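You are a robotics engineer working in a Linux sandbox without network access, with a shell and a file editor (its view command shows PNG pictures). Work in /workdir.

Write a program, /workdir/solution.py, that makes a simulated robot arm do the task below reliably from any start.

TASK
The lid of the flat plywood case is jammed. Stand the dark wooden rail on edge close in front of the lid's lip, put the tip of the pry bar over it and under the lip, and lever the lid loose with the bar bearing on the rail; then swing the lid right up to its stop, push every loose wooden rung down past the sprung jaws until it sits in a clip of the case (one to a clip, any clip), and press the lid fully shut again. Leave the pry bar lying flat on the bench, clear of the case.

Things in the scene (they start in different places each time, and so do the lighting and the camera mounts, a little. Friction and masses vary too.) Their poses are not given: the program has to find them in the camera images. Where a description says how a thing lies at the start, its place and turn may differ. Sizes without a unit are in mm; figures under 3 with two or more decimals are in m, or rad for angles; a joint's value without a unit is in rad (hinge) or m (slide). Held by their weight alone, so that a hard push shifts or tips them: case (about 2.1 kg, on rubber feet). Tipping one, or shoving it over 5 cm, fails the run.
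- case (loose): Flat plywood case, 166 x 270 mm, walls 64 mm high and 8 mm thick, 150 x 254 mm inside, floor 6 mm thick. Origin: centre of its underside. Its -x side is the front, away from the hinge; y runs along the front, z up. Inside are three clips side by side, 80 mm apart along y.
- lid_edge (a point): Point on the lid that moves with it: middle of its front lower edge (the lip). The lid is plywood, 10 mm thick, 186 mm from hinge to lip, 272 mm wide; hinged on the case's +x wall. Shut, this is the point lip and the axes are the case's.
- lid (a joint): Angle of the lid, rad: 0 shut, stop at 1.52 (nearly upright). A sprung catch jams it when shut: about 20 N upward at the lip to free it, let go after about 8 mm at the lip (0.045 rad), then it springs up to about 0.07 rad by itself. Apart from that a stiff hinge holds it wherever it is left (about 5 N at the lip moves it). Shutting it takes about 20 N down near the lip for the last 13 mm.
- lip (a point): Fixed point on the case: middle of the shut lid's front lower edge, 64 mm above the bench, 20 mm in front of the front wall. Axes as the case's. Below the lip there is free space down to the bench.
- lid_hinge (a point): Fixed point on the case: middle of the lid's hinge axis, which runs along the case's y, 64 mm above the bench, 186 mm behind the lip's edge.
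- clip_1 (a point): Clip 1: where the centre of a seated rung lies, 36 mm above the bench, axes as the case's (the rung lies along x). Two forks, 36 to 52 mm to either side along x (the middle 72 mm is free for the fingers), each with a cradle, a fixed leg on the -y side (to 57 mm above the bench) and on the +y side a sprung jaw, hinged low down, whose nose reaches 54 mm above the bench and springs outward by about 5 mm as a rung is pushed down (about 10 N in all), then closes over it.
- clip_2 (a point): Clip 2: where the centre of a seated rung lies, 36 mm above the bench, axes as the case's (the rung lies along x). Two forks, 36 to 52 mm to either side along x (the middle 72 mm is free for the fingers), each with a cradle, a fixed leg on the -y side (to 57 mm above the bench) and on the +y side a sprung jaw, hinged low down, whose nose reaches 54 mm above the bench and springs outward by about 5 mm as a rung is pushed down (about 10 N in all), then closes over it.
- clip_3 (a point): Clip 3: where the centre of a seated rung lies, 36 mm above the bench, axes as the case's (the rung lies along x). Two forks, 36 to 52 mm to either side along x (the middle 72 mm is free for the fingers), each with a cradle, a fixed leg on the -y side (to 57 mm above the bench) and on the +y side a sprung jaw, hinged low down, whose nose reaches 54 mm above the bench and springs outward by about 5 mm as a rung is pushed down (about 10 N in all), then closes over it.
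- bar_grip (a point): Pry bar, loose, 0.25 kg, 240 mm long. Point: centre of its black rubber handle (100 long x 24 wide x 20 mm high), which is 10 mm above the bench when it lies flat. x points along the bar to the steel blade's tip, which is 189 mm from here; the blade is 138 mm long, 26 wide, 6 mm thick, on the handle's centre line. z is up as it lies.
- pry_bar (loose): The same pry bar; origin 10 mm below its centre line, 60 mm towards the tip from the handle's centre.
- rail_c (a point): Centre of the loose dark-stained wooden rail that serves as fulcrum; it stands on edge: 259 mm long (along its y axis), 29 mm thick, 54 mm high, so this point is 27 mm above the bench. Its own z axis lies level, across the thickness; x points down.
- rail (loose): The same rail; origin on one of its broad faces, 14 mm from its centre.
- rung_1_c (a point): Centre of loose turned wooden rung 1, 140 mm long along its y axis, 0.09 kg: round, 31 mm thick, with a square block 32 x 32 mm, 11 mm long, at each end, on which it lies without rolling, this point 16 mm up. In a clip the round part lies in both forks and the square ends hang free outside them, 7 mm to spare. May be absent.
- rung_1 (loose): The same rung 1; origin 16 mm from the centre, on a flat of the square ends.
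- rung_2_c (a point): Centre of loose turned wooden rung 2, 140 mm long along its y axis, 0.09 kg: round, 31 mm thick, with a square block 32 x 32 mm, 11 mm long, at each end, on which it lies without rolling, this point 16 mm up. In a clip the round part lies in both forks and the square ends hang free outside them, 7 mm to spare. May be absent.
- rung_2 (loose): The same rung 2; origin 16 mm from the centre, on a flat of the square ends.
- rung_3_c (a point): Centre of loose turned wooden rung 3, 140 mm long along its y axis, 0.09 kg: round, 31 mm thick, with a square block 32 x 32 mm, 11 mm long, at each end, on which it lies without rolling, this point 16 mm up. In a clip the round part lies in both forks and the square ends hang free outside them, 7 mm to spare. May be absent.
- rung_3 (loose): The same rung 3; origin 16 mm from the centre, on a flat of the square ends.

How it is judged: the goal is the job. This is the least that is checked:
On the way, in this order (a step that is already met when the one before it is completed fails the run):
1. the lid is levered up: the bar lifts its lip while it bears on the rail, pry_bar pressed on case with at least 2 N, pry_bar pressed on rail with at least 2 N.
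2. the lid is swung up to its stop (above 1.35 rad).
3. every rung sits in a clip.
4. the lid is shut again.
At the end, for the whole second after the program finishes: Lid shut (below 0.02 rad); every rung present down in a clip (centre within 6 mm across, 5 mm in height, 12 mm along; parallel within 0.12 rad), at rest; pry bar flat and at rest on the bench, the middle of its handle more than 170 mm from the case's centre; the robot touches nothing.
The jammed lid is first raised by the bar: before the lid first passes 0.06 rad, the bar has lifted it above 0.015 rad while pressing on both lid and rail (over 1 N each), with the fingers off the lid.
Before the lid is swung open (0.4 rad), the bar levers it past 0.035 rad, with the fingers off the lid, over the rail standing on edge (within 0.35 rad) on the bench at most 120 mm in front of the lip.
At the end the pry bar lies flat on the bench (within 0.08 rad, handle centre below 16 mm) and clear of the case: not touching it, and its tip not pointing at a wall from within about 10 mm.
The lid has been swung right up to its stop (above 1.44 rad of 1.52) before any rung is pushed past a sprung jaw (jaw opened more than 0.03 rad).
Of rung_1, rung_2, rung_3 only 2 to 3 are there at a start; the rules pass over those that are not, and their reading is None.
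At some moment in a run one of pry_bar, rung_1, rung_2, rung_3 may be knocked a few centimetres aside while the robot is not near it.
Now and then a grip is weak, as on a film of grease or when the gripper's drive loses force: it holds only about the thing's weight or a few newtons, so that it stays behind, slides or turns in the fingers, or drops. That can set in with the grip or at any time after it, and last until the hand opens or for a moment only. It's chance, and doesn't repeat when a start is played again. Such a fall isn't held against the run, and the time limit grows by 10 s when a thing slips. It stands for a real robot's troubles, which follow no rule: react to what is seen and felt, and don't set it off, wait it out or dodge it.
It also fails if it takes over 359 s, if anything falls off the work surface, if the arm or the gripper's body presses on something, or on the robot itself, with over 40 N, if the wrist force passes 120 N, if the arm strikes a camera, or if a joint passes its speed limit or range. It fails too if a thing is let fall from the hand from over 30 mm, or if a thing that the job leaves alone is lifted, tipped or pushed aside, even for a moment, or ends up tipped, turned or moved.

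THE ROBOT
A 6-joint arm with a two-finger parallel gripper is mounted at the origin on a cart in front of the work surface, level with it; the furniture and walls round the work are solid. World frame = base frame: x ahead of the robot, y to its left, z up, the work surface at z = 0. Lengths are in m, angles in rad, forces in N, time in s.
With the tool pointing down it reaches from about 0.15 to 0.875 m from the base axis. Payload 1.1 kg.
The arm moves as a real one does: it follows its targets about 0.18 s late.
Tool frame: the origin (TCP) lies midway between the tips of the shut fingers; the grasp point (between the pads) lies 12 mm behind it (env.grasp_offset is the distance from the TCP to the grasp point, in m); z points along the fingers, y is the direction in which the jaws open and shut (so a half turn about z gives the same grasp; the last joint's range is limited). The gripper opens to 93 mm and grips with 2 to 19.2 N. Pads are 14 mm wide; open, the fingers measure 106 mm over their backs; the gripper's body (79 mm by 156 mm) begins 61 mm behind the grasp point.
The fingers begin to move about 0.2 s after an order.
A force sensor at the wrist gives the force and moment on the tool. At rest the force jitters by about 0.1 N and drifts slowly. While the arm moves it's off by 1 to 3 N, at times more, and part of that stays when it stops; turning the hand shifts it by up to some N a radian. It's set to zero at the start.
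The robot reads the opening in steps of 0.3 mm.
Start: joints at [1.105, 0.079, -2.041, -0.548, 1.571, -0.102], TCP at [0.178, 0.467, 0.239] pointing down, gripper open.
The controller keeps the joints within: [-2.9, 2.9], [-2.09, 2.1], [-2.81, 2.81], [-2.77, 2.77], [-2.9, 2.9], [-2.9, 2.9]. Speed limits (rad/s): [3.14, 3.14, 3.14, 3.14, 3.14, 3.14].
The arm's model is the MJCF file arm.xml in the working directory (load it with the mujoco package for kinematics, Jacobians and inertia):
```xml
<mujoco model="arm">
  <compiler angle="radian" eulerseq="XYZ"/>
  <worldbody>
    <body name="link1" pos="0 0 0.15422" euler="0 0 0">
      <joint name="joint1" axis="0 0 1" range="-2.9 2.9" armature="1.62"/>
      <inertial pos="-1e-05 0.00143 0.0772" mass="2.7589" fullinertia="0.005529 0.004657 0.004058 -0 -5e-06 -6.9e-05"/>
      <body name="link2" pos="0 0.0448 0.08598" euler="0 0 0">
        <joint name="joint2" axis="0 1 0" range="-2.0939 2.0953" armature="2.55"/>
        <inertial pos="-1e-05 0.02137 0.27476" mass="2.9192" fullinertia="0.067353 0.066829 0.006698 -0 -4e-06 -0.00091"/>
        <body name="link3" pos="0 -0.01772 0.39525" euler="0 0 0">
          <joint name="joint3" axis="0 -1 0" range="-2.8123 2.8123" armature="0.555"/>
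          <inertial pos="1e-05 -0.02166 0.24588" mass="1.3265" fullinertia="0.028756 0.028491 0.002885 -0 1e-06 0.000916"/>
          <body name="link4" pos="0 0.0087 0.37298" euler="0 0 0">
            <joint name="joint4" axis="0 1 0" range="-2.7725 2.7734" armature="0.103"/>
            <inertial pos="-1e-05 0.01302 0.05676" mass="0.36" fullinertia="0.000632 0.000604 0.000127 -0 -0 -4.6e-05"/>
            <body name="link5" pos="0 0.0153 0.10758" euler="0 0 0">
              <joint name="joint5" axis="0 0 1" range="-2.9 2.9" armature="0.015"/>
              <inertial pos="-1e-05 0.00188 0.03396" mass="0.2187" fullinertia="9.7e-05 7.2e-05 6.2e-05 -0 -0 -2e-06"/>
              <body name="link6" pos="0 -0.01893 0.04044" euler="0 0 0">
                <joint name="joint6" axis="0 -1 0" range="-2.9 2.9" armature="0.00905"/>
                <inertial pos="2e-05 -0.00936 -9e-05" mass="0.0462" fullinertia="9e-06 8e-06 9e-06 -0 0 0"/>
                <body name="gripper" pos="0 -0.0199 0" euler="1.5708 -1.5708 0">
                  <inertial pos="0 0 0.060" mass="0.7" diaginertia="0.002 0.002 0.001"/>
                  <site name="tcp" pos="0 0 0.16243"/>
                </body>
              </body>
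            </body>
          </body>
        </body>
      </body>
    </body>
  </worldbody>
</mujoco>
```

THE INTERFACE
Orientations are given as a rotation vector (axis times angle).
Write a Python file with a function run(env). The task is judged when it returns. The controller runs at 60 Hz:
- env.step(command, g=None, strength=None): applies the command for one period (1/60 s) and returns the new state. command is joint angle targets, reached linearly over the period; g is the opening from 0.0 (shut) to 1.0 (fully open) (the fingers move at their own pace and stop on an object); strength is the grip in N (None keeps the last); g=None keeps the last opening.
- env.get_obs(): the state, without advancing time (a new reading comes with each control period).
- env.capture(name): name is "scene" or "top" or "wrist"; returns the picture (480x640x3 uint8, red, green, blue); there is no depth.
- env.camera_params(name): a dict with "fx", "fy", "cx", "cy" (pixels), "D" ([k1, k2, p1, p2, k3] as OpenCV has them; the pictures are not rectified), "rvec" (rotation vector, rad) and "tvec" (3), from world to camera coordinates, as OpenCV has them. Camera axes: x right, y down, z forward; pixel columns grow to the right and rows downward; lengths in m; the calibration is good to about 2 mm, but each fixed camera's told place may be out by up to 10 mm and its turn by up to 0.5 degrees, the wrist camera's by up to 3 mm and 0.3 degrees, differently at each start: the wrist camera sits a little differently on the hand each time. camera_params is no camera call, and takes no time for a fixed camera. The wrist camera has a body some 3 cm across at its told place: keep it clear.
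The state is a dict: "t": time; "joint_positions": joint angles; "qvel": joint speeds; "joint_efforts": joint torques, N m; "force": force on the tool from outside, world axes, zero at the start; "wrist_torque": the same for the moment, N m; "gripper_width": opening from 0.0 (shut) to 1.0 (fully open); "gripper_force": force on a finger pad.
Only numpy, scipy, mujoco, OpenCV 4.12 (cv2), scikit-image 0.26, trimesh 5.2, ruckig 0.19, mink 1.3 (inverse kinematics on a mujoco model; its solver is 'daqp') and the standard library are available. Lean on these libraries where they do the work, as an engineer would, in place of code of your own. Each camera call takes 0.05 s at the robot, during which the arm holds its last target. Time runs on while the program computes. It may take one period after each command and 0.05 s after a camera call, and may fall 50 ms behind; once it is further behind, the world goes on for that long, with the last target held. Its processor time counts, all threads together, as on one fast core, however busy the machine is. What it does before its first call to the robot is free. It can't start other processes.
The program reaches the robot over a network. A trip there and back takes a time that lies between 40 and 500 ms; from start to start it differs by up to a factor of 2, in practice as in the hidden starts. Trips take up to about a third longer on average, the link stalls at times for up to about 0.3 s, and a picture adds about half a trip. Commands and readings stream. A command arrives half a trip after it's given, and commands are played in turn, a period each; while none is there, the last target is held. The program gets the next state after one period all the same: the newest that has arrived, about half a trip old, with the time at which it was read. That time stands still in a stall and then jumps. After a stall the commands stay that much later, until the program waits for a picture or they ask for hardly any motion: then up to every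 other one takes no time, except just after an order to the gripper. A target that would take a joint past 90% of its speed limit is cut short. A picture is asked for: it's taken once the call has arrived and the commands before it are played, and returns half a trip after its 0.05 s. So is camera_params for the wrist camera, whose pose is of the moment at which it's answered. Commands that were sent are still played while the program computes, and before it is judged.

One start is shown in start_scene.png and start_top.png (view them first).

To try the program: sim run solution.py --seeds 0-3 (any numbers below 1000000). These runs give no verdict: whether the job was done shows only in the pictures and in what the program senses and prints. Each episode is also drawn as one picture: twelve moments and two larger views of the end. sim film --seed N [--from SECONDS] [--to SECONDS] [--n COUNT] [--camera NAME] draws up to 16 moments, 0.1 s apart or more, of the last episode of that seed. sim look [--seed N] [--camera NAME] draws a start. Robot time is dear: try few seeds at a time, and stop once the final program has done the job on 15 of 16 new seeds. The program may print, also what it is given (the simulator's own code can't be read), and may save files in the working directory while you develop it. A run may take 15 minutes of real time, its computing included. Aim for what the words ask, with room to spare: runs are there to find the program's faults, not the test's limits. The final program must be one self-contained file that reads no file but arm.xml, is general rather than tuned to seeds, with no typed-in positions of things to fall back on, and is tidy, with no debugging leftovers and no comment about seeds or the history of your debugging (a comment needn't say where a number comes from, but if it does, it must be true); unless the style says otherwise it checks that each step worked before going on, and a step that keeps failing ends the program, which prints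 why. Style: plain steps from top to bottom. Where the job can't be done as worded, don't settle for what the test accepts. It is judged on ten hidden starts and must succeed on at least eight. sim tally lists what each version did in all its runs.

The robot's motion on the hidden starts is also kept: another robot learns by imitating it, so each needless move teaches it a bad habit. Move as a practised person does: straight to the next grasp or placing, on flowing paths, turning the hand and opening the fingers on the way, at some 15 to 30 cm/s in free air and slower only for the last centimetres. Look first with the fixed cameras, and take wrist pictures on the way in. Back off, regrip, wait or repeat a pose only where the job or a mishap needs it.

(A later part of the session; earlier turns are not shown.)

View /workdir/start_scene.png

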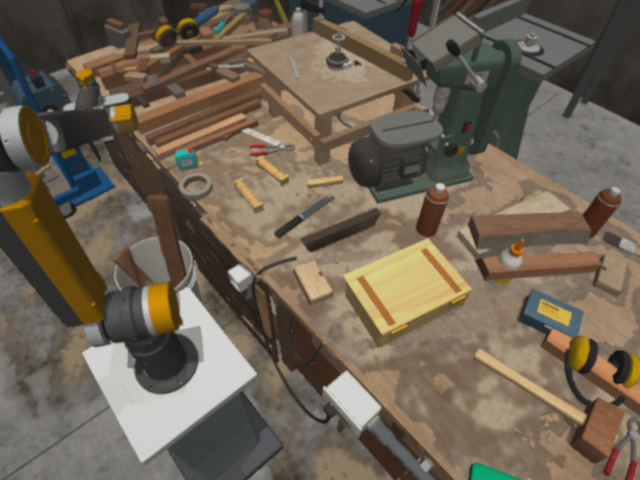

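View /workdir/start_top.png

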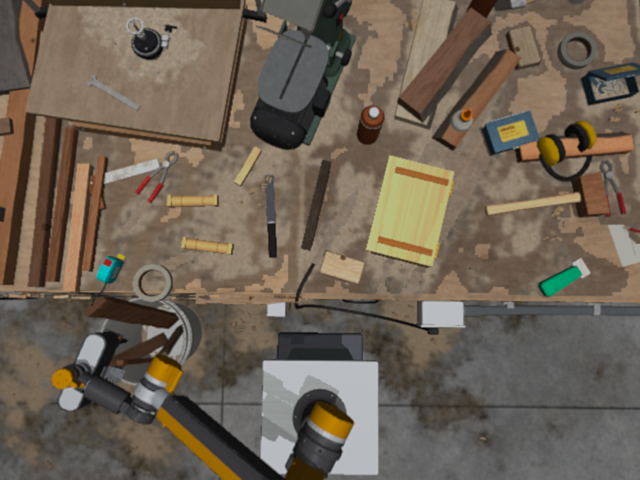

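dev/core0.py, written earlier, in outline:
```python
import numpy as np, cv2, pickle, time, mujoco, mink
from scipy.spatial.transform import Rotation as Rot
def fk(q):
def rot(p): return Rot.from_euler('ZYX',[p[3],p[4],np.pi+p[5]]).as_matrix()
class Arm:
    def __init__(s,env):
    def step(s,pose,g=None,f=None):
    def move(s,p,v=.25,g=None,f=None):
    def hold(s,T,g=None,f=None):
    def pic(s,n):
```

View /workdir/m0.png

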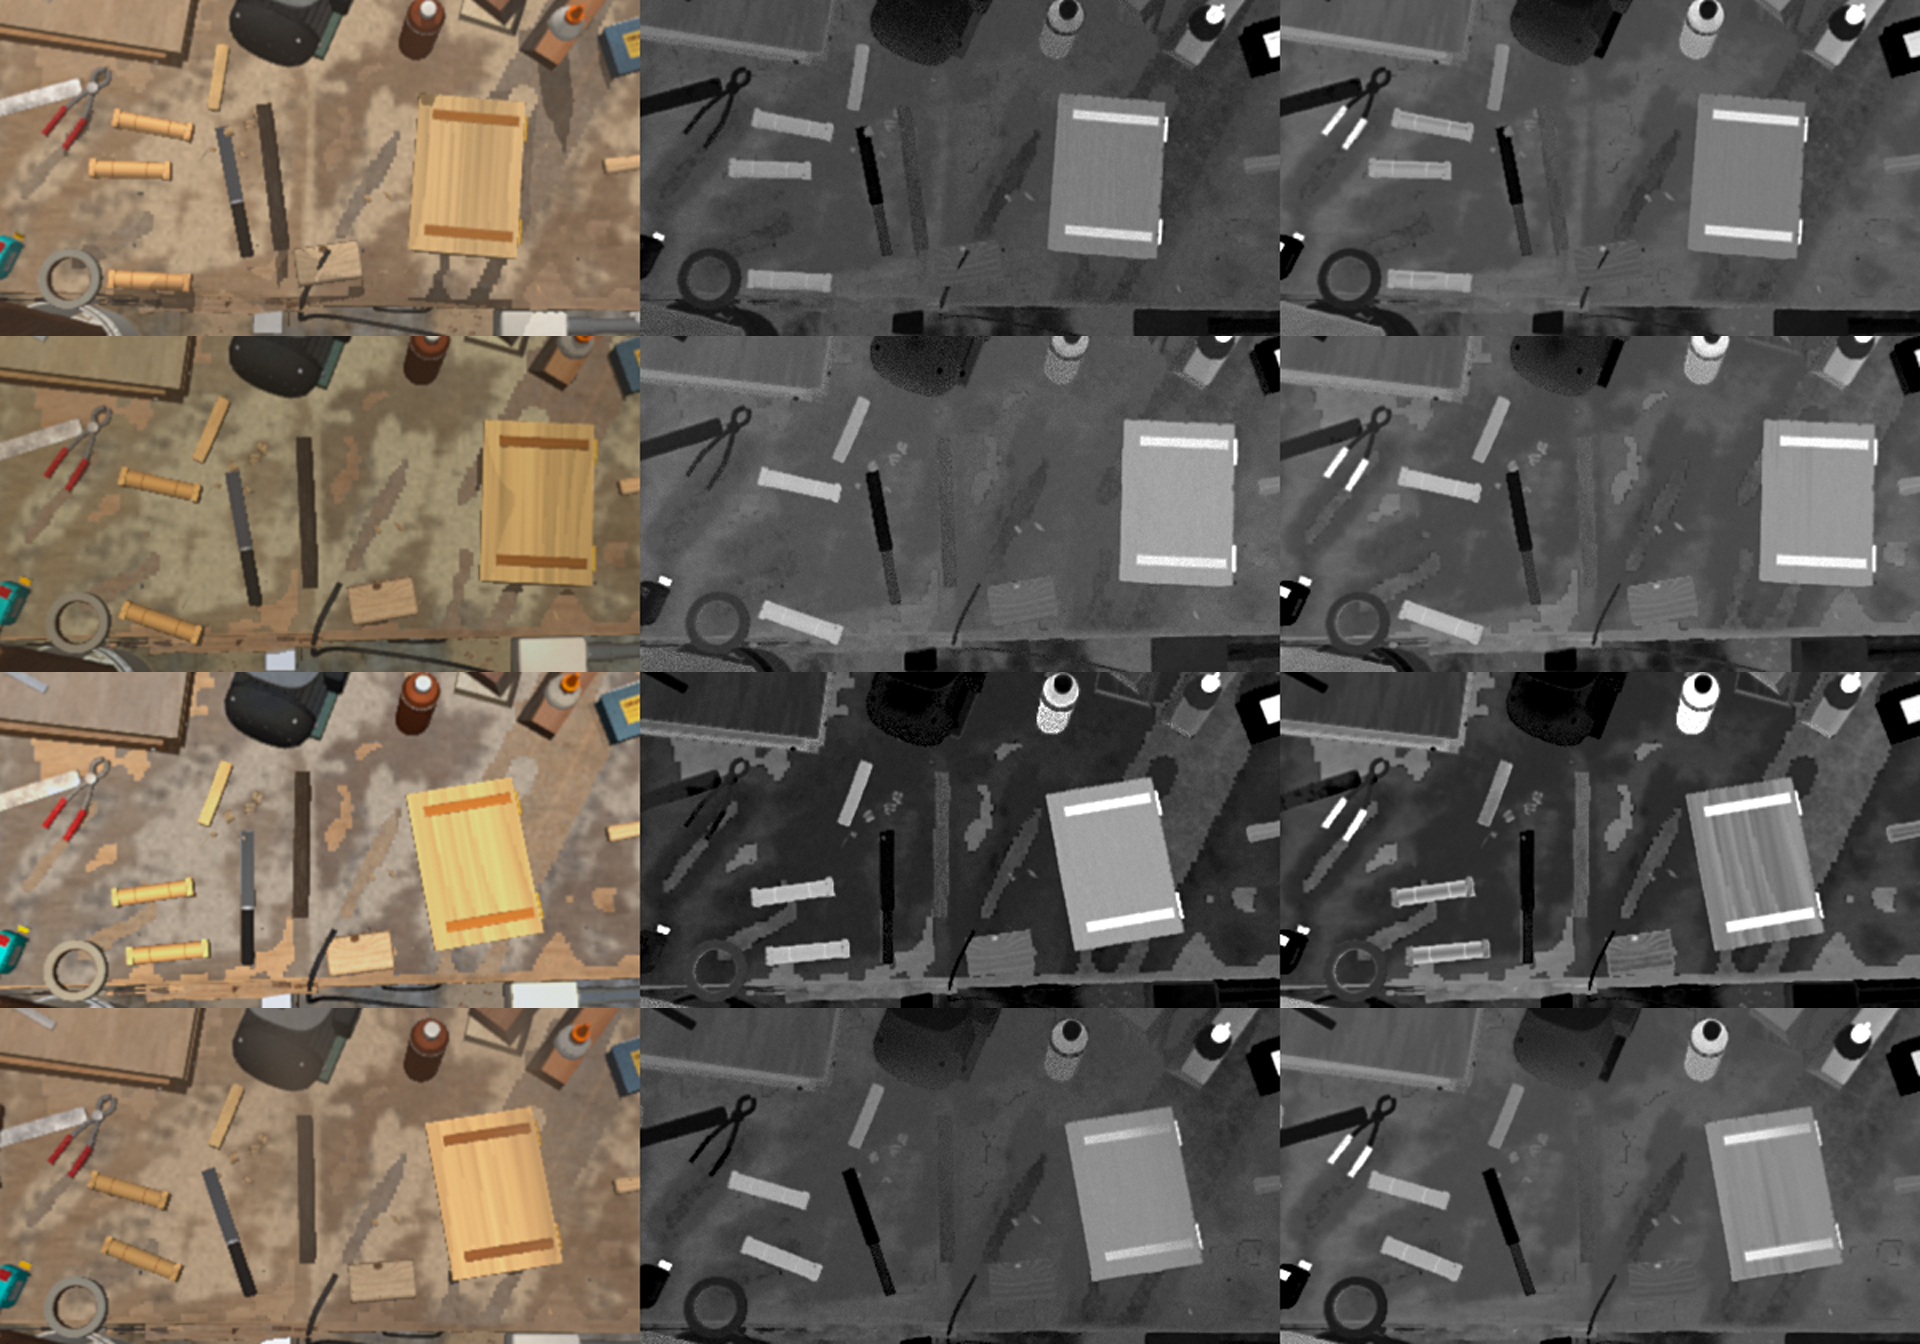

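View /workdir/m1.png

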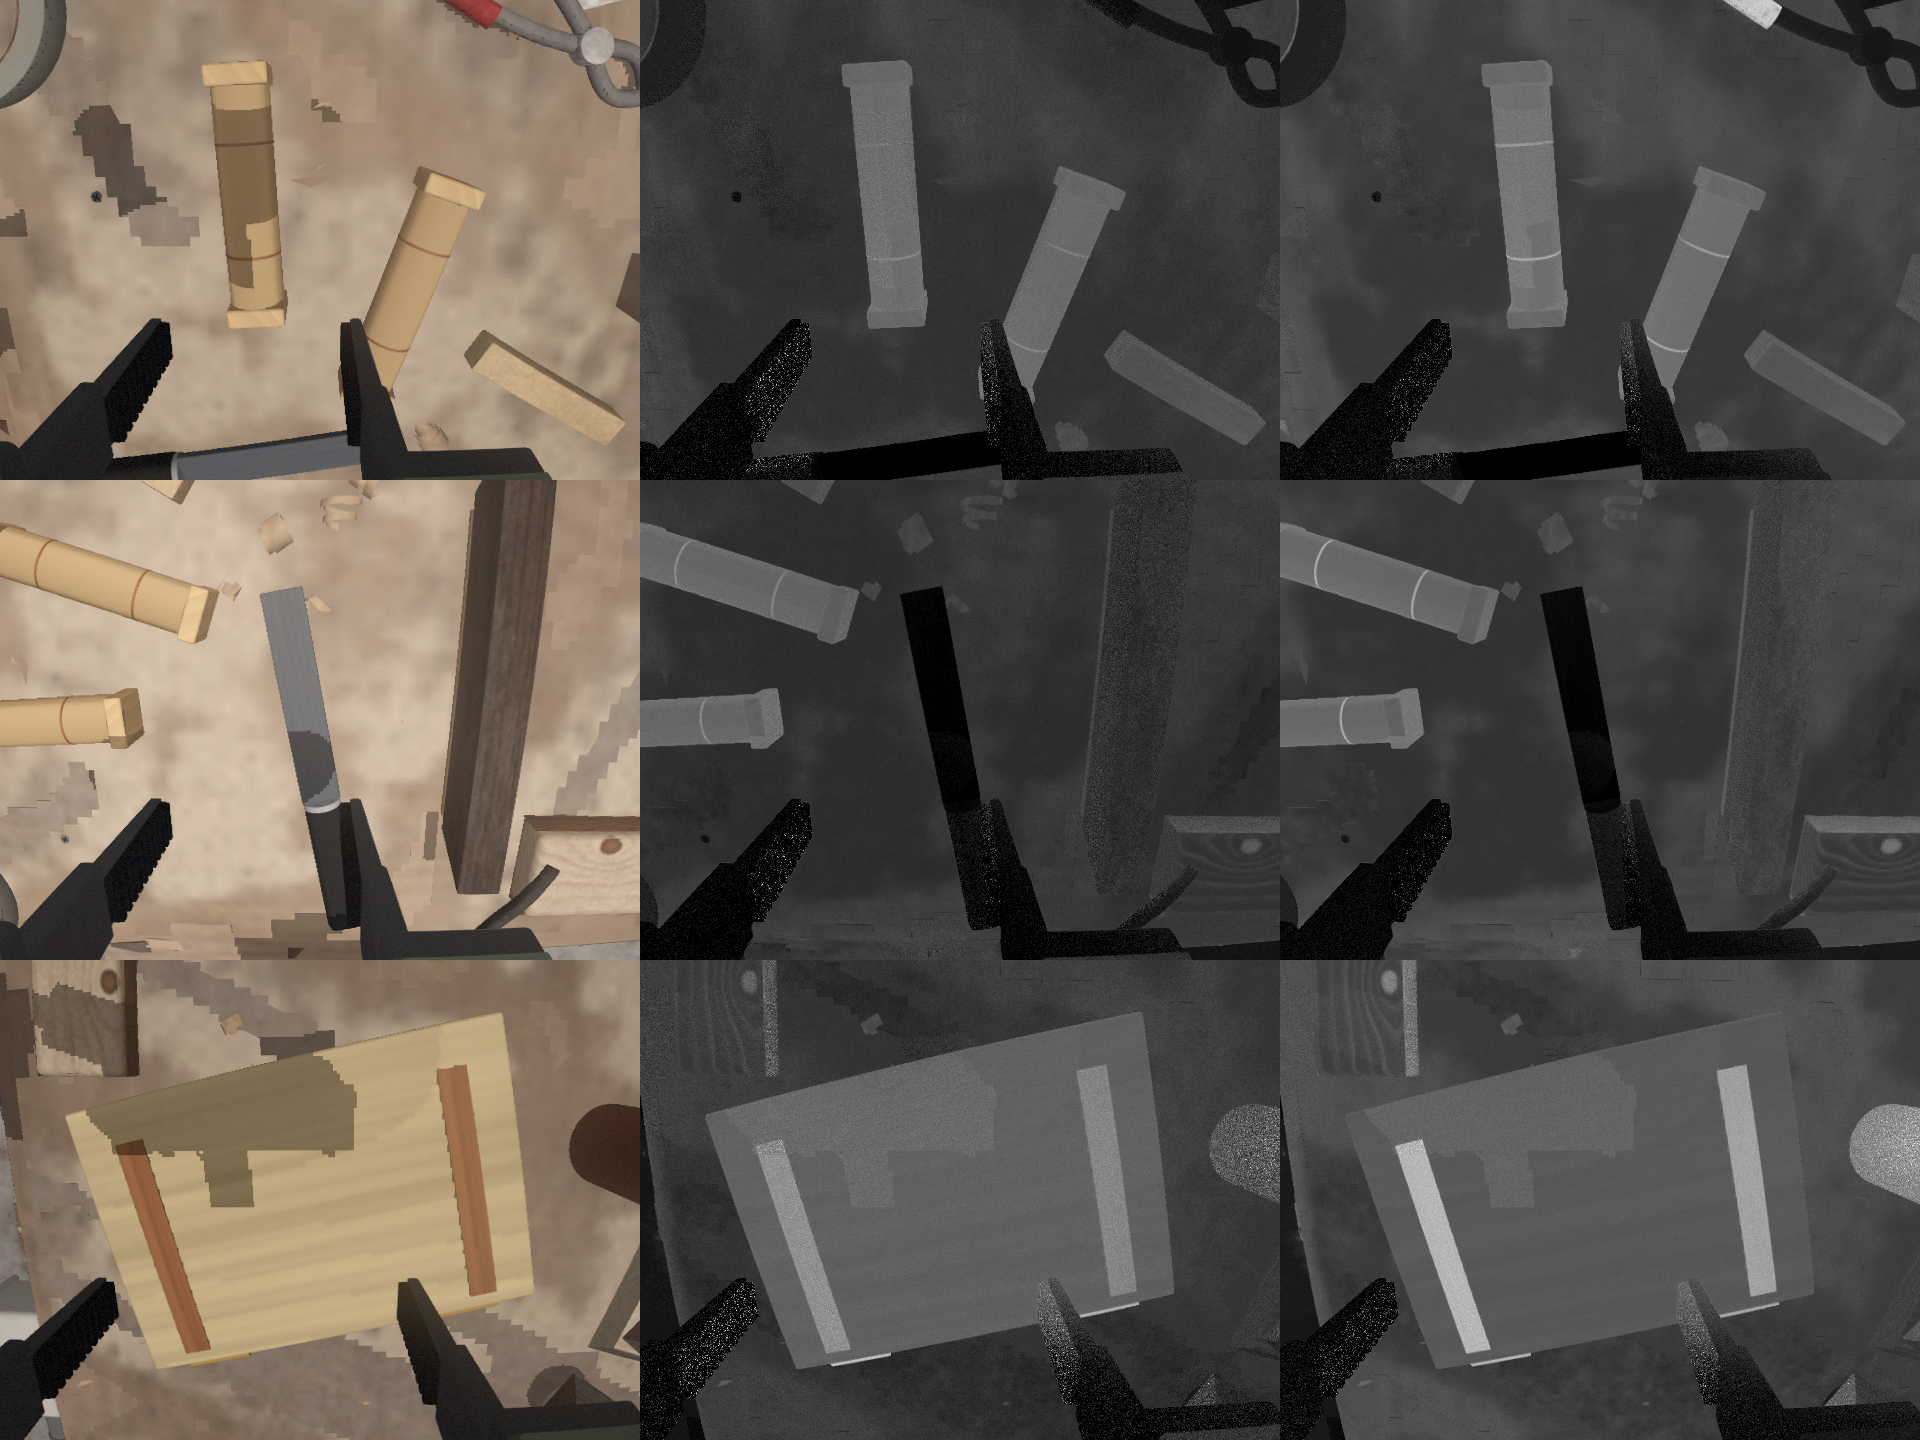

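```bash
cd /workdir; cat > dev/tri.py <<'E'
import sys; sys.path.insert(0,'dev')
from core0 import *
def ray(c,uv):
    K=np.array([[c['fx'],0,c['cx']],[0,c['fy'],c['cy']],[0,0,1]]); R=Rot.from_rotvec(c['rvec']).as_matrix()
    x=cv2.undistortPoints(np.array([[uv]],float),K,c['D']).ravel(); d=R.T@np.r_[x,1]; return -R.T@c['tvec'],d/np.linalg.norm(d)
def tri(obs):
    A=0;b=0
    for c,uv in obs:
        o,d=ray(c,uv); M=np.eye(3)-np.outer(d,d); A=A+M; b=b+M@o
    return np.linalg.solve(A,b)
def onz(c,uv,z):
    o,d=ray(c,uv); return o+d*(z-o[2])/d[2]
if __name__=='__main__':
    d=pickle.load(open('data/p1.pkl','rb')); C=[p[2] for p in d['pics']]
    k=tri([(C[4],(1251-640,366)),(C[5],(1718-1280,371)),(C[6],(379,661-480)),(C[7],(765-640,843-480))]); print('knot',k)
    P=[onz(C[6],uv,k[2]) for uv in [(295,646-480),(476,651-480),(466,751-480),(294,745-480)]]; print(np.array(P),[np.linalg.norm(P[i]-P[i-1]) for i in range(4)])
    print('cable',tri([(C[4],(1193-640,388)),(C[6],(314,683-480)),(C[7],(720-640,858-480))]))
    for uv in [(1717,590),(1746,585),(1777,812),(1752,817),(1783,533),(1815,813),(1347,635),(1438,888)]: print(onz(C[8],(uv[0]-1280,uv[1]-480),.076))
    # register the look pictures against the picture with known parameters
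    out={}
    for name,i in (('top',0),('scene',1)):
        ref,c=d['pics'][i][1],d['pics'][i][2]
        K=np.array([[c['fx'],0,c['cx']],[0,c['fy'],c['cy']],[0,0,1]])
        sift=cv2.SIFT_create(contrastThreshold=.015); k0,d0=sift.detectAndCompute(cv2.cvtColor(ref,cv2.COLOR_RGB2GRAY),None)
        W=np.array([onz(c,k.pt,0) for k in k0]); ok=(W[:,0]>.32)&(W[:,0]<1.0)&(W[:,1]<.62)&(W[:,1]>-.85); W=W[ok]; d0=d0[ok]
        for s in range(48):
            im=cv2.imread(f'looks/{name}_{s}.png')[...,::-1].copy(); k1,d1=sift.detectAndCompute(cv2.cvtColor(im,cv2.COLOR_RGB2GRAY),None)
            m=[a for a,b in cv2.BFMatcher().knnMatch(d0,d1,k=2) if a.distance<.8*b.distance]
            r,rv,tv,inl=cv2.solvePnPRansac(W[[a.queryIdx for a in m]],np.array([k1[a.trainIdx].pt for a in m]),K,c['D'],c['rvec'].copy(),c['tvec'].copy(),True,500,2.0)
            out[name,s]=(im,dict(c,rvec=rv.ravel(),tvec=tv.ravel()))
            if s%12==0: print(len(inl),-Rot.from_rotvec(rv.ravel()).as_matrix().T@tv.ravel())
    pickle.dump(out,open('data/looks.pkl','wb'))
E
python dev/tri.py
```

```text
knot [ 0.429  -0.0152  0.0329]
[[ 0.4376  0.0357  0.0329]
 [ 0.4352 -0.0751  0.0329]
 [ 0.3705 -0.0741  0.0329]
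 [ 0.3747  0.0371  0.0329]] [np.float64(0.0629722010018223), np.float64(0.11077030325480762), np.float64(0.06466891250715999), np.float64(0.11127306484659956)]
cable [0.4149 0.0247 0.0342]
[ 0.6381 -0.0789  0.076 ]
[ 0.6553 -0.0757  0.076 ]
[ 0.6884 -0.222   0.076 ]
[ 0.6716 -0.2254  0.076 ]
[ 0.6755 -0.0456  0.076 ]
[ 0.7153 -0.2232  0.076 ]
[ 0.414  -0.1037  0.076 ]
[ 0.4542 -0.2819  0.076 ]
605 [0.3481 0.0334 1.3685]
566 [0.3386 0.0115 1.397 ]
291 [0.3537 0.0175 1.3725]
465 [0.3311 0.0201 1.3792]
310 [ 0.0029 -0.5228  0.9191]
368 [ 0.0155 -0.5123  0.9371]
212 [ 0.0035 -0.5119  0.9229]
305 [-0.0012 -0.5305  0.9267]
```

```bash
cd /workdir; cat > dev/vis.py <<'E'
import itertools
import cv2
import numpy as np
from scipy.spatial.transform import Rotation

STEP = {"yellow": 0.07, "dark": 0.30, "steel": 0.15}


def turn(yaw):
    c, s = np.cos(yaw), np.sin(yaw)
    return np.array([[c, -s, 0], [s, c, 0], [0, 0, 1]])


def world(pose, points):
    return np.asarray(points, float) @ turn(pose[2]).T + [pose[0], pose[1], 0]


def local(pose, points):
    return (np.asarray(points, float) - [pose[0], pose[1], 0]) @ turn(pose[2])


def box(xs, ys, zs):
    return np.array(list(itertools.product(xs, ys, zs)), float)


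def rod(xs, radius, z):
    a = np.arange(16) * np.pi / 8
    return np.array([(x, radius * np.cos(t), z + radius * np.sin(t)) for x in xs for t in a])


def lid_points(angle, points):
    return np.asarray(points, float) @ Rotation.from_rotvec([0, angle, 0]).as_matrix().T + [0.083, 0, 0.064]


RUNG = [("yellow", rod((-0.059, 0.059), 0.0155, 0.016)),
        ("yellow", box((-0.070, -0.059), (-0.016, 0.016), (0, 0.032))),
        ("yellow", box((0.059, 0.070), (-0.016, 0.016), (0, 0.032)))]
RAIL = [("dark", box((-0.1295, 0.1295), (-0.0145, 0.0145), (0, 0.054)))]
BAR = [("dark", box((-0.050, 0.050), (-0.012, 0.012), (0.002, 0.018))),
       ("steel", box((0.049, 0.189), (-0.013, 0.013), (0.007, 0.013)))]
STICK = [("yellow", box((-0.06, 0.06), (-0.01, 0.01), (0, 0.02)))]
BLOCK = [("edge", box((-0.0555, 0.0555), (-0.032, 0.032), (0.031, 0.032)))]


def case_shape(angle):
    return [("yellow", box((-0.083, 0.083), (-0.135, 0.135), (0, 0.064))),
            ("yellow", lid_points(angle, box((-0.186, 0), (-0.136, 0.136), (0, 0.010))))]


class View:
    def __init__(self, image, params, R=None, centre=None, hidden=()):
        self.K = np.array([[params["fx"], 0, params["cx"]], [0, params["fy"], params["cy"]], [0, 0, 1]])
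        self.R = Rotation.from_rotvec(params["rvec"]).as_matrix() if R is None else R
        self.centre = -self.R.T @ params["tvec"] if centre is None else centre
        self.image = cv2.undistort(image, self.K, np.asarray(params["D"]))
        r, g, b = cv2.split(cv2.log(cv2.GaussianBlur(self.image.astype(np.float32), (0, 0), 0.7) + 8))
        self.features = {"yellow": g - b, "dark": -(r + g + b) / 3, "steel": b - r}
        self.valid = np.zeros(r.shape, np.uint8)
        self.valid[4:-4, 4:-4] = 1
        for part in hidden:
            cv2.fillConvexPoly(self.valid, cv2.convexHull(self.project(part).astype(np.int32)), 0)

    def project(self, points):
        p = (np.asarray(points) - self.centre) @ (self.K @ self.R).T
        return p[..., :2] / np.maximum(p[..., 2:], 0.01)

    def sample(self, image, pixels):
        pixels = pixels.astype(np.float32)
        return cv2.remap(image, pixels[..., 0], pixels[..., 1], cv2.INTER_LINEAR)


def outline(view, parts, spacing):
    """Points on the silhouette: (feature, vertex a, vertex b, share of b, outward normal in the picture)."""
    hulls, first, rows = [], 0, []
    pixels = [view.project(v).astype(np.float32) for _, v in parts]
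    hulls = [cv2.convexHull(p, returnPoints=False).ravel() for p in pixels]
    for i, (feature, vertices) in enumerate(parts):
        p, hull = pixels[i], hulls[i]
        for a, b in zip(hull, np.roll(hull, -1)):
            d = p[b] - p[a]
            length, true = np.linalg.norm(d), np.linalg.norm(vertices[b] - vertices[a])
            if length < 4 or true < 0.008:
                continue
            n = max(int(true / spacing), 4 if true > 0.02 else 1)
            normal = np.array([d[1], -d[0]]) / length
            for t in (np.arange(n) + 1) / (n + 1):
                q = tuple(map(float, p[a] + t * d + 1.5 * normal))
                if all(cv2.pointPolygonTest(pixels[j][hulls[j]], q, False) < 0 for j in range(len(parts)) if j != i):
                    rows.append((feature, first + a, first + b, t, normal))
        first += len(vertices)
    return [np.array(c) for c in zip(*rows)]


def placed(shape):
    return lambda pose: [(f, world(pose, v)) for f, v in shape]


def contrast(view, feature, inner, outer):
    """How clearly the picture steps between two pixels in the way an outline should, about 1 for a clear step."""
    def step(f):
        return (view.sample(view.features[f], inner) - view.sample(view.features[f], outer)) / STEP[f]
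    return np.maximum(np.abs(step("dark")) * 2.5, np.abs(step("yellow"))) if feature == "edge" else step(feature)


def fit(view, model, guess, reach=0.008, spacing=0.006):
    x = np.array(guess, float)
    scale = view.K[0, 0] / np.linalg.norm(np.vstack([v for _, v in model(x)]).mean(0) - view.centre)
    for span in np.maximum(reach * scale * np.array([1, 0.6, 0.3, 0.15]), 2.5):
        features, a, b, t, normals = outline(view, model(x), spacing)

        def pixels(y):
            v = np.vstack([v for _, v in model(y)])
            return view.project(v[a] + t[:, None] * (v[b] - v[a]))

        p = pixels(x)
        J = np.stack([((pixels(x + 1e-4 * e) - p) * normals).sum(1) / 1e-4 for e in np.eye(len(x))], 1)
        offsets = np.arange(-span, span + 0.01, 0.5)
        line = p[:, None] + offsets[:, None] * normals[:, None]
        seen = view.sample(view.valid, line).min(1) > 0
        strength = np.zeros(line.shape[:2])
        for f in set(features):
            k = features == f
            strength[k] = contrast(view, f, line[k] - 1.5 * normals[k, None], line[k] + 1.5 * normals[k, None])
        best = np.argmax(strength * (1 - 0.4 * (offsets / span) ** 2), 1)
        near = np.abs(offsets - offsets[best, None]) <= 1.5
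        peak = strength[np.arange(len(best)), best]
        w = np.maximum(strength - 0.6 * peak[:, None], 0) * near + 1e-9 * near
        error = (w * offsets).sum(1) / w.sum(1)
        weight = seen * np.clip(2 * peak - 0.6, 0, 1)
        dx = np.zeros(len(x))
        for soft in span * np.array([2, 1, 0.5, 0.3, 0.3]):
            w = weight / (1 + ((error - J @ dx) / soft) ** 2)
            dx = np.linalg.solve(J.T * w @ J + 1e-4 * scale ** 2 * np.diag([100, 100] + [1] * (len(x) - 2))[:len(x), :len(x)], J.T * w @ error)
        x += dx
    good = weight * (np.abs(error - J @ dx) < max(1.0, 0.0012 * scale))
    view.dbg = getattr(view, 'dbg', []) + [(p + (J @ dx)[:, None] * normals, good, seen)]
    return x, good.sum() / max(seen.sum(), 0.3 * len(seen))


def search(view, shape, low, high, yaws, count, cell=0.003):
    """Likeliest poses of a shape on the bench between two corners."""
    z = max(v[:, 2].max() for _, v in shape) if shape is not RUNG else 0.02
    pad = int(max(np.linalg.norm(v[:, :2], axis=1).max() for _, v in shape) / cell) + 4
    nx, ny = ((np.asarray(high) - low) / cell).astype(int)
    grid = np.stack([*np.meshgrid(low[0] + cell * np.arange(-pad, nx + pad), low[1] + cell * np.arange(-pad, ny + pad), indexing="ij"), np.full((nx + 2 * pad, ny + 2 * pad), z)], -1)
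    pixels = view.project(grid)
    valid = view.sample(view.valid, pixels) > 0
    flat = {f: cv2.GaussianBlur(view.sample(view.features[f], pixels), (0, 0), 0.7) / STEP[f] for f in STEP}
    probes = []
    for f, v in shape[:1] if shape is RUNG else shape:
        lo, hi = (np.array([-0.07, -0.0155, 0]), np.array([0.07, 0.0155, 0])) if shape is RUNG else (v.min(0), v.max(0))
        for axis in (0, 1):
            other = 1 - axis
            n = int(np.clip((hi[other] - lo[other]) / 0.025, 2, 6))
            for s in lo[other] + (hi[other] - lo[other]) * (np.arange(n) + 1) / (n + 1):
                for edge, sign in ((lo[axis], -1), (hi[axis], 1)):
                    pts = np.zeros((2, 3))
                    pts[:, other], pts[:, axis] = s, edge + sign * np.array([-0.004, 0.004])
                    probes.append((f, pts))
    best, best_yaw = np.full((nx, ny), -np.inf, np.float32), np.zeros((nx, ny))
    cache = {}
    for yaw in yaws:
        score = np.zeros((nx, ny), np.float32)
        for f, pts in probes:
            (i, j), (k, l) = np.rint((pts @ turn(yaw).T)[:, :2] / cell).astype(int)
            key = f, k - i, l - j
            if key not in cache:
                def step(g):
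                    return flat[g] - np.roll(flat[g], (i - k, j - l), (0, 1))
                s = np.maximum(np.abs(step("dark")) * 2.5, np.abs(step("yellow"))) if f == "edge" else step(f)
                cache[key] = (np.tanh(0.7 * s) * valid).astype(np.float32)
            score += cache[key][pad + i:pad + i + nx, pad + j:pad + j + ny]
        better = score > best
        best[better], best_yaw[better] = score[better], yaw
    poses = []
    for _ in range(count):
        i, j = np.unravel_index(best.argmax(), best.shape)
        poses.append((np.array([low[0] + i * cell, low[1] + j * cell, best_yaw[i, j]]), best[i, j] / len(probes)))
        cv2.circle(best, (int(j), int(i)), int(0.03 / cell), -np.inf, -1)
    return poses
E
cat > dev/t1.py <<'E'
import sys,pickle,time; sys.path.insert(0,'dev')
from vis import *
cv2.setNumThreads(1)
L=pickle.load(open('data/looks.pkl','rb')); tiles=[]
lo,hi=(0.32,-0.42),(0.78,0.52); H=np.arange(-np.pi/2,np.pi/2,.07); F=np.arange(-np.pi,np.pi,.06)
for s in range(48):
    t=time.time(); v=View(*L['top',s]); txt=''; draw=[]
    for name,shape,yaws,n in [('case',case_shape(0),np.arange(-2.3,-.8,.04),1),('rail',RAIL,H,2),('bar',BAR,F,2),('rung',RUNG,H,5),('block',BLOCK,H,3)]:
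        sh=shape[1:] if name=='case' else shape
        r=[(*fit(v,placed(shape),p),sc,v.dbg[-1]) for p,sc in search(v,sh,lo,hi,yaws,n)]
        txt+=f' {name} '+' '.join('%.2f/%.2f'%(b,c) for a,b,c,_ in r)
        draw+=[x[3] for x in r if x[1]>.75] if name=='rung' else [max(r,key=lambda x:x[1]+x[2])[3]]
    print(s,txt,'%.2f'%(time.time()-t))
    im=cv2.resize(v.image[...,::-1],None,fx=1.2,fy=1.2)
    for p,g,_ in draw:
        for q,k in zip(p,g): im[int(q[1]*1.2+.6),int(q[0]*1.2+.6)]=(255,255,0) if k>.5 else (0,0,255)
    im=im[132:384,132:612].copy(); cv2.putText(im,str(s),(5,20),0,.7,(255,255,0),2); tiles.append(im)
for k in range(2): cv2.imwrite(f'm{k}.png',np.vstack([np.hstack(tiles[24*k+i*4:24*k+i*4+4]) for i in range(6)]))
E
python dev/t1.py
```

View /workdir/m0.png

```text
0  case 0.77/0.89 rail 0.74/0.87 0.60/0.64 bar 0.93/0.81 0.69/0.57 rung 1.00/0.88 1.00/0.84 0.08/0.64 0.59/0.59 0.63/0.55 block 0.73/0.87 0.41/0.87 0.43/0.81 0.64
1  case 0.87/0.91 rail 0.63/0.91 0.63/0.67 bar 0.98/0.88 0.56/0.59 rung 1.00/0.96 1.00/0.95 0.68/0.72 0.10/0.68 0.76/0.60 block 0.46/0.86 0.77/0.83 0.62/0.83 0.65
2  case 0.80/0.91 rail 0.77/0.86 0.29/0.71 bar 0.80/0.87 0.53/0.56 rung 1.00/0.94 1.00/0.92 0.69/0.67 0.60/0.66 0.75/0.62 block 0.36/0.88 0.51/0.82 0.65/0.82 0.71
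3  case 0.85/0.91 rail 0.78/0.89 0.64/0.70 bar 0.95/0.86 0.64/0.55 rung 1.00/0.91 1.00/0.91 0.08/0.61 0.69/0.60 0.71/0.59 block 0.39/0.86 0.73/0.83 0.73/0.80 0.58
4  case 0.82/0.94 rail 0.85/0.82 0.32/0.67 bar 0.91/0.82 0.65/0.55 rung 1.00/0.96 1.00/0.95 1.00/0.94 0.44/0.78 0.59/0.63 block 0.93/0.95 0.43/0.85 0.55/0.84 0.61
5  case 0.83/0.91 rail 0.82/0.79 0.31/0.73 bar 0.98/0.79 0.73/0.51 rung 1.00/0.98 1.00/0.97 0.12/0.79 0.27/0.62 0.69/0.60 block 0.88/0.91 0.59/0.87 0.50/0.83 0.60
6  case 0.87/0.83 rail 0.81/0.69 0.30/0.65 bar 1.00/0.84 0.80/0.53 rung 0.98/0.92 1.00/0.92 0.10/0.67 0.64/0.61 0.67/0.60 block 0.95/0.94 0.41/0.86 0.53/0.86 0.58
7  case 0.87/0.89 rail 0.90/0.81 0.84/0.67 bar 0.93/0.86 0.78/0.55 rung 0.98/0.97 0.98/0.95 0.63/0.71 0.23/0.69 0.71/0.61 block 0.82/0.88 0.34/0.86 0.32/0.77 0.62
8  case 0.86/0.97 rail 0.73/0.84 0.32/0.70 bar 0.96/0.74 0.65/0.46 rung 1.00/0.98 1.00/0.98 0.12/0.80 0.66/0.64 0.68/0.62 block 0.91/0.93 0.54/0.85 0.54/0.84 0.67
9  case 0.85/0.92 rail 0.76/0.82 0.27/0.72 bar 0.92/0.85 0.80/0.56 rung 1.00/0.97 0.98/0.96 1.00/0.95 0.23/0.85 0.77/0.67 block 0.75/0.88 0.41/0.84 0.38/0.84 0.59
10  case 0.79/0.84 rail 0.91/0.79 0.75/0.58 bar 1.00/0.85 0.78/0.51 rung 1.00/0.93 1.00/0.93 1.00/0.92 0.11/0.64 0.78/0.63 block 0.45/0.79 0.71/0.79 0.72/0.76 0.61
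11  case 0.73/0.89 rail 0.73/0.91 0.29/0.71 bar 0.91/0.84 0.52/0.60 rung 1.00/0.93 1.00/0.92 0.69/0.66 0.20/0.62 0.63/0.60 block 0.68/0.88 0.44/0.87 0.52/0.84 0.79
12  case 0.81/0.92 rail 0.83/0.86 0.29/0.71 bar 0.86/0.85 0.77/0.54 rung 0.98/0.93 1.00/0.91 1.00/0.91 0.61/0.65 0.16/0.65 block 0.84/0.89 0.45/0.84 0.40/0.81 0.74
13  case 0.85/0.83 rail 0.94/0.82 0.73/0.63 bar 0.94/0.81 0.76/0.50 rung 1.00/0.95 1.00/0.95 1.00/0.95 0.20/0.71 0.67/0.64 block 0.46/0.81 0.49/0.77 0.54/0.77 0.60
14  case 0.83/0.85 rail 0.74/0.85 0.24/0.73 bar 0.72/0.84 0.51/0.62 rung 0.96/0.94 0.92/0.90 0.77/0.69 0.09/0.65 0.64/0.62 block 0.68/0.84 0.70/0.84 0.50/0.83 0.64
15  case 0.76/0.88 rail 0.78/0.74 0.31/0.66 bar 1.00/0.81 0.80/0.49 rung 1.00/0.91 1.00/0.90 0.10/0.73 0.67/0.62 0.79/0.59 block 0.77/0.90 0.48/0.85 0.48/0.80 0.81
16  case 0.85/0.88 rail 0.81/0.84 0.31/0.72 bar 1.00/0.80 0.73/0.54 rung 1.00/0.98 1.00/0.97 0.43/0.75 0.77/0.69 0.75/0.68 block 0.82/0.88 0.41/0.86 0.46/0.83 0.77
17  case 0.80/0.88 rail 0.77/0.83 0.31/0.63 bar 0.99/0.81 0.75/0.47 rung 1.00/0.94 1.00/0.93 0.11/0.63 0.77/0.61 0.76/0.59 block 0.32/0.85 0.89/0.85 0.54/0.76 0.76
18  case 0.85/0.90 rail 0.75/0.85 0.31/0.65 bar 0.94/0.86 0.50/0.53 rung 1.00/0.96 0.94/0.94 0.33/0.64 0.69/0.60 0.66/0.59 block 0.57/0.87 0.70/0.79 0.45/0.79 0.88
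19  case 0.75/0.89 rail 0.78/0.74 0.73/0.65 bar 0.85/0.78 0.44/0.46 rung 0.98/0.91 0.94/0.91 0.12/0.58 0.70/0.58 0.67/0.58 block 0.75/0.79 0.54/0.78 0.47/0.78 0.96
20  case 0.85/0.88 rail 0.86/0.83 0.26/0.62 bar 0.81/0.80 0.54/0.51 rung 1.00/0.94 1.00/0.92 0.49/0.83 0.74/0.66 0.65/0.57 block 0.89/0.93 0.48/0.80 0.34/0.78 0.70
21  case 0.86/0.91 rail 0.86/0.79 0.74/0.63 bar 0.88/0.76 0.65/0.50 rung 1.00/0.91 1.00/0.91 1.00/0.91 0.38/0.64 0.60/0.59 block 0.73/0.85 0.45/0.84 0.49/0.77 0.57
22  case 0.82/0.92 rail 0.78/0.82 0.67/0.61 bar 0.90/0.83 0.70/0.51 rung 1.00/0.98 1.00/0.96 1.00/0.95 0.12/0.84 0.79/0.68 block 0.77/0.93 0.50/0.87 0.52/0.85 0.62
23  case 0.80/0.93 rail 0.75/0.81 0.30/0.65 bar 0.93/0.86 0.77/0.57 rung 1.00/0.97 1.00/0.96 1.00/0.96 0.38/0.66 0.64/0.62 block 0.77/0.86 0.44/0.86 0.49/0.84 0.55
24  case 0.87/0.89 rail 0.83/0.72 0.30/0.71 bar 0.90/0.84 0.55/0.46 rung 1.00/0.98 1.00/0.97 1.00/0.97 0.38/0.72 0.58/0.66 block 0.95/0.93 0.52/0.89 0.49/0.88 0.65
25  case 0.85/0.78 rail 0.82/0.77 0.30/0.63 bar 0.94/0.77 0.77/0.51 rung 1.00/0.87 1.00/0.87 1.00/0.85 0.09/0.63 0.65/0.61 block 0.71/0.86 0.64/0.83 0.44/0.80 0.55
26  case 0.85/0.80 rail 0.78/0.85 0.30/0.67 bar 0.93/0.86 0.78/0.52 rung 1.00/0.97 1.00/0.93 1.00/0.93 0.78/0.69 0.67/0.68 block 0.73/0.86 0.37/0.82 0.59/0.80 0.64
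27  case 0.86/0.86 rail 0.69/0.84 0.30/0.70 bar 0.90/0.86 0.70/0.55 rung 0.98/0.95 1.00/0.95 0.12/0.71 0.67/0.66 0.61/0.60 block 0.38/0.83 0.40/0.79 0.82/0.77 0.59
28  case 0.80/0.91 rail 0.79/0.87 0.07/0.71 bar 0.95/0.85 0.55/0.63 rung 0.98/0.94 1.00/0.94 0.70/0.70 0.76/0.66 0.71/0.66 block 0.80/0.82 0.52/0.81 0.61/0.79 0.69
29  case 0.85/0.92 rail 0.74/0.88 0.70/0.65 bar 0.98/0.86 0.79/0.55 rung 1.00/0.94 1.00/0.93 0.63/0.60 0.54/0.60 0.66/0.57 block 0.41/0.86 0.73/0.83 0.70/0.82 0.67
30  case 0.85/0.90 rail 0.83/0.83 0.29/0.63 bar 0.94/0.83 0.75/0.52 rung 1.00/0.94 1.00/0.94 0.78/0.65 0.08/0.62 0.77/0.58 block 0.87/0.82 0.41/0.80 0.56/0.80 0.70
31  case 0.81/0.93 rail 0.82/0.86 0.08/0.72 bar 0.95/0.83 0.72/0.55 rung 1.00/0.99 1.00/0.97 0.09/0.71 0.65/0.61 0.73/0.60 block 0.89/0.92 0.46/0.87 0.69/0.86 0.69
32  case 0.86/0.87 rail 0.90/0.78 0.32/0.69 bar 0.93/0.80 0.53/0.51 rung 1.00/0.94 1.00/0.93 0.38/0.71 0.55/0.60 0.71/0.59 block 0.73/0.96 0.59/0.88 0.39/0.82 0.70
33  case 0.81/0.87 rail 0.77/0.81 0.30/0.65 bar 0.78/0.86 0.64/0.57 rung 1.00/0.96 1.00/0.91 0.79/0.70 0.27/0.65 0.64/0.63 block 0.77/0.95 0.59/0.89 0.52/0.88 0.73
34  case 0.87/0.87 rail 0.83/0.79 0.75/0.62 bar 0.95/0.73 0.71/0.44 rung 1.00/0.95 1.00/0.95 0.25/0.76 0.81/0.67 0.80/0.66 block 0.86/0.91 0.52/0.79 0.42/0.79 0.74
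35  case 0.83/0.88 rail 0.75/0.66 0.30/0.59 bar 0.95/0.77 0.76/0.48 rung 0.86/0.94 0.92/0.92 1.00/0.91 0.10/0.66 0.73/0.64 block 0.43/0.84 0.68/0.82 0.44/0.75 0.70
36  case 0.86/0.95 rail 0.89/0.77 0.30/0.69 bar 0.98/0.76 0.79/0.48 rung 1.00/0.98 1.00/0.98 0.29/0.73 0.77/0.65 0.62/0.63 block 0.96/0.95 0.54/0.85 0.59/0.82 0.68
37  case 0.87/0.87 rail 0.84/0.83 0.28/0.68 bar 0.90/0.85 0.63/0.58 rung 1.00/0.97 1.00/0.96 1.00/0.94 0.74/0.73 0.72/0.68 block 0.80/0.92 0.50/0.88 0.46/0.83 0.69
38  case 0.85/0.93 rail 0.86/0.78 0.31/0.70 bar 0.98/0.85 0.77/0.51 rung 1.00/0.95 1.00/0.95 1.00/0.94 0.19/0.66 0.57/0.63 block 0.71/0.90 0.42/0.84 0.45/0.83 0.88
39  case 0.82/0.92 rail 0.86/0.79 0.29/0.66 bar 0.95/0.84 0.64/0.52 rung 1.00/0.97 1.00/0.96 1.00/0.94 0.27/0.83 0.68/0.62 block 0.79/0.88 0.63/0.83 0.39/0.83 0.97
40  case 0.74/0.87 rail 0.74/0.80 0.09/0.71 bar 0.98/0.85 0.79/0.52 rung 0.96/0.94 1.00/0.94 0.95/0.94 0.19/0.68 0.65/0.59 block 0.79/0.83 0.59/0.82 0.61/0.76 0.95
41  case 0.85/0.87 rail 0.86/0.68 0.33/0.63 bar 0.99/0.83 0.56/0.52 rung 1.00/0.97 0.95/0.92 0.70/0.63 0.17/0.60 0.67/0.58 block 0.51/0.84 0.46/0.82 0.73/0.81 1.02
42  case 0.84/0.88 rail 0.89/0.73 0.30/0.65 bar 0.98/0.82 0.64/0.51 rung 1.00/0.97 0.98/0.97 0.17/0.67 0.37/0.64 0.74/0.61 block 0.88/0.92 0.57/0.82 0.38/0.76 1.01
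43  case 0.85/0.93 rail 0.95/0.85 0.66/0.63 bar 0.99/0.76 0.81/0.51 rung 1.00/0.99 1.00/0.99 1.00/0.98 0.17/0.76 0.72/0.72 block 0.84/0.93 0.42/0.83 0.38/0.83 0.89
44  case 0.84/0.95 rail 0.80/0.89 0.26/0.70 bar 0.71/0.83 0.51/0.63 rung 1.00/0.95 1.00/0.95 1.00/0.95 0.31/0.72 0.77/0.68 block 0.75/0.91 0.50/0.90 0.32/0.88 0.82
45  case 0.83/0.94 rail 0.71/0.90 0.31/0.68 bar 0.91/0.83 0.62/0.55 rung 1.00/0.97 1.00/0.96 1.00/0.96 0.15/0.66 0.54/0.61 block 0.43/0.89 0.54/0.84 0.58/0.81 0.99
46  case 0.84/0.91 rail 0.83/0.83 0.20/0.67 bar 0.82/0.77 0.70/0.54 rung 1.00/0.98 1.00/0.97 1.00/0.97 0.19/0.72 0.69/0.65 block 0.84/0.93 0.54/0.84 0.52/0.84 0.98
47  case 0.81/0.89 rail 0.80/0.86 0.31/0.69 bar 0.98/0.86 0.84/0.56 rung 1.00/0.97 1.00/0.96 1.00/0.94 0.27/0.68 0.76/0.64 block 0.75/0.89 0.43/0.83 0.50/0.82 0.71
```

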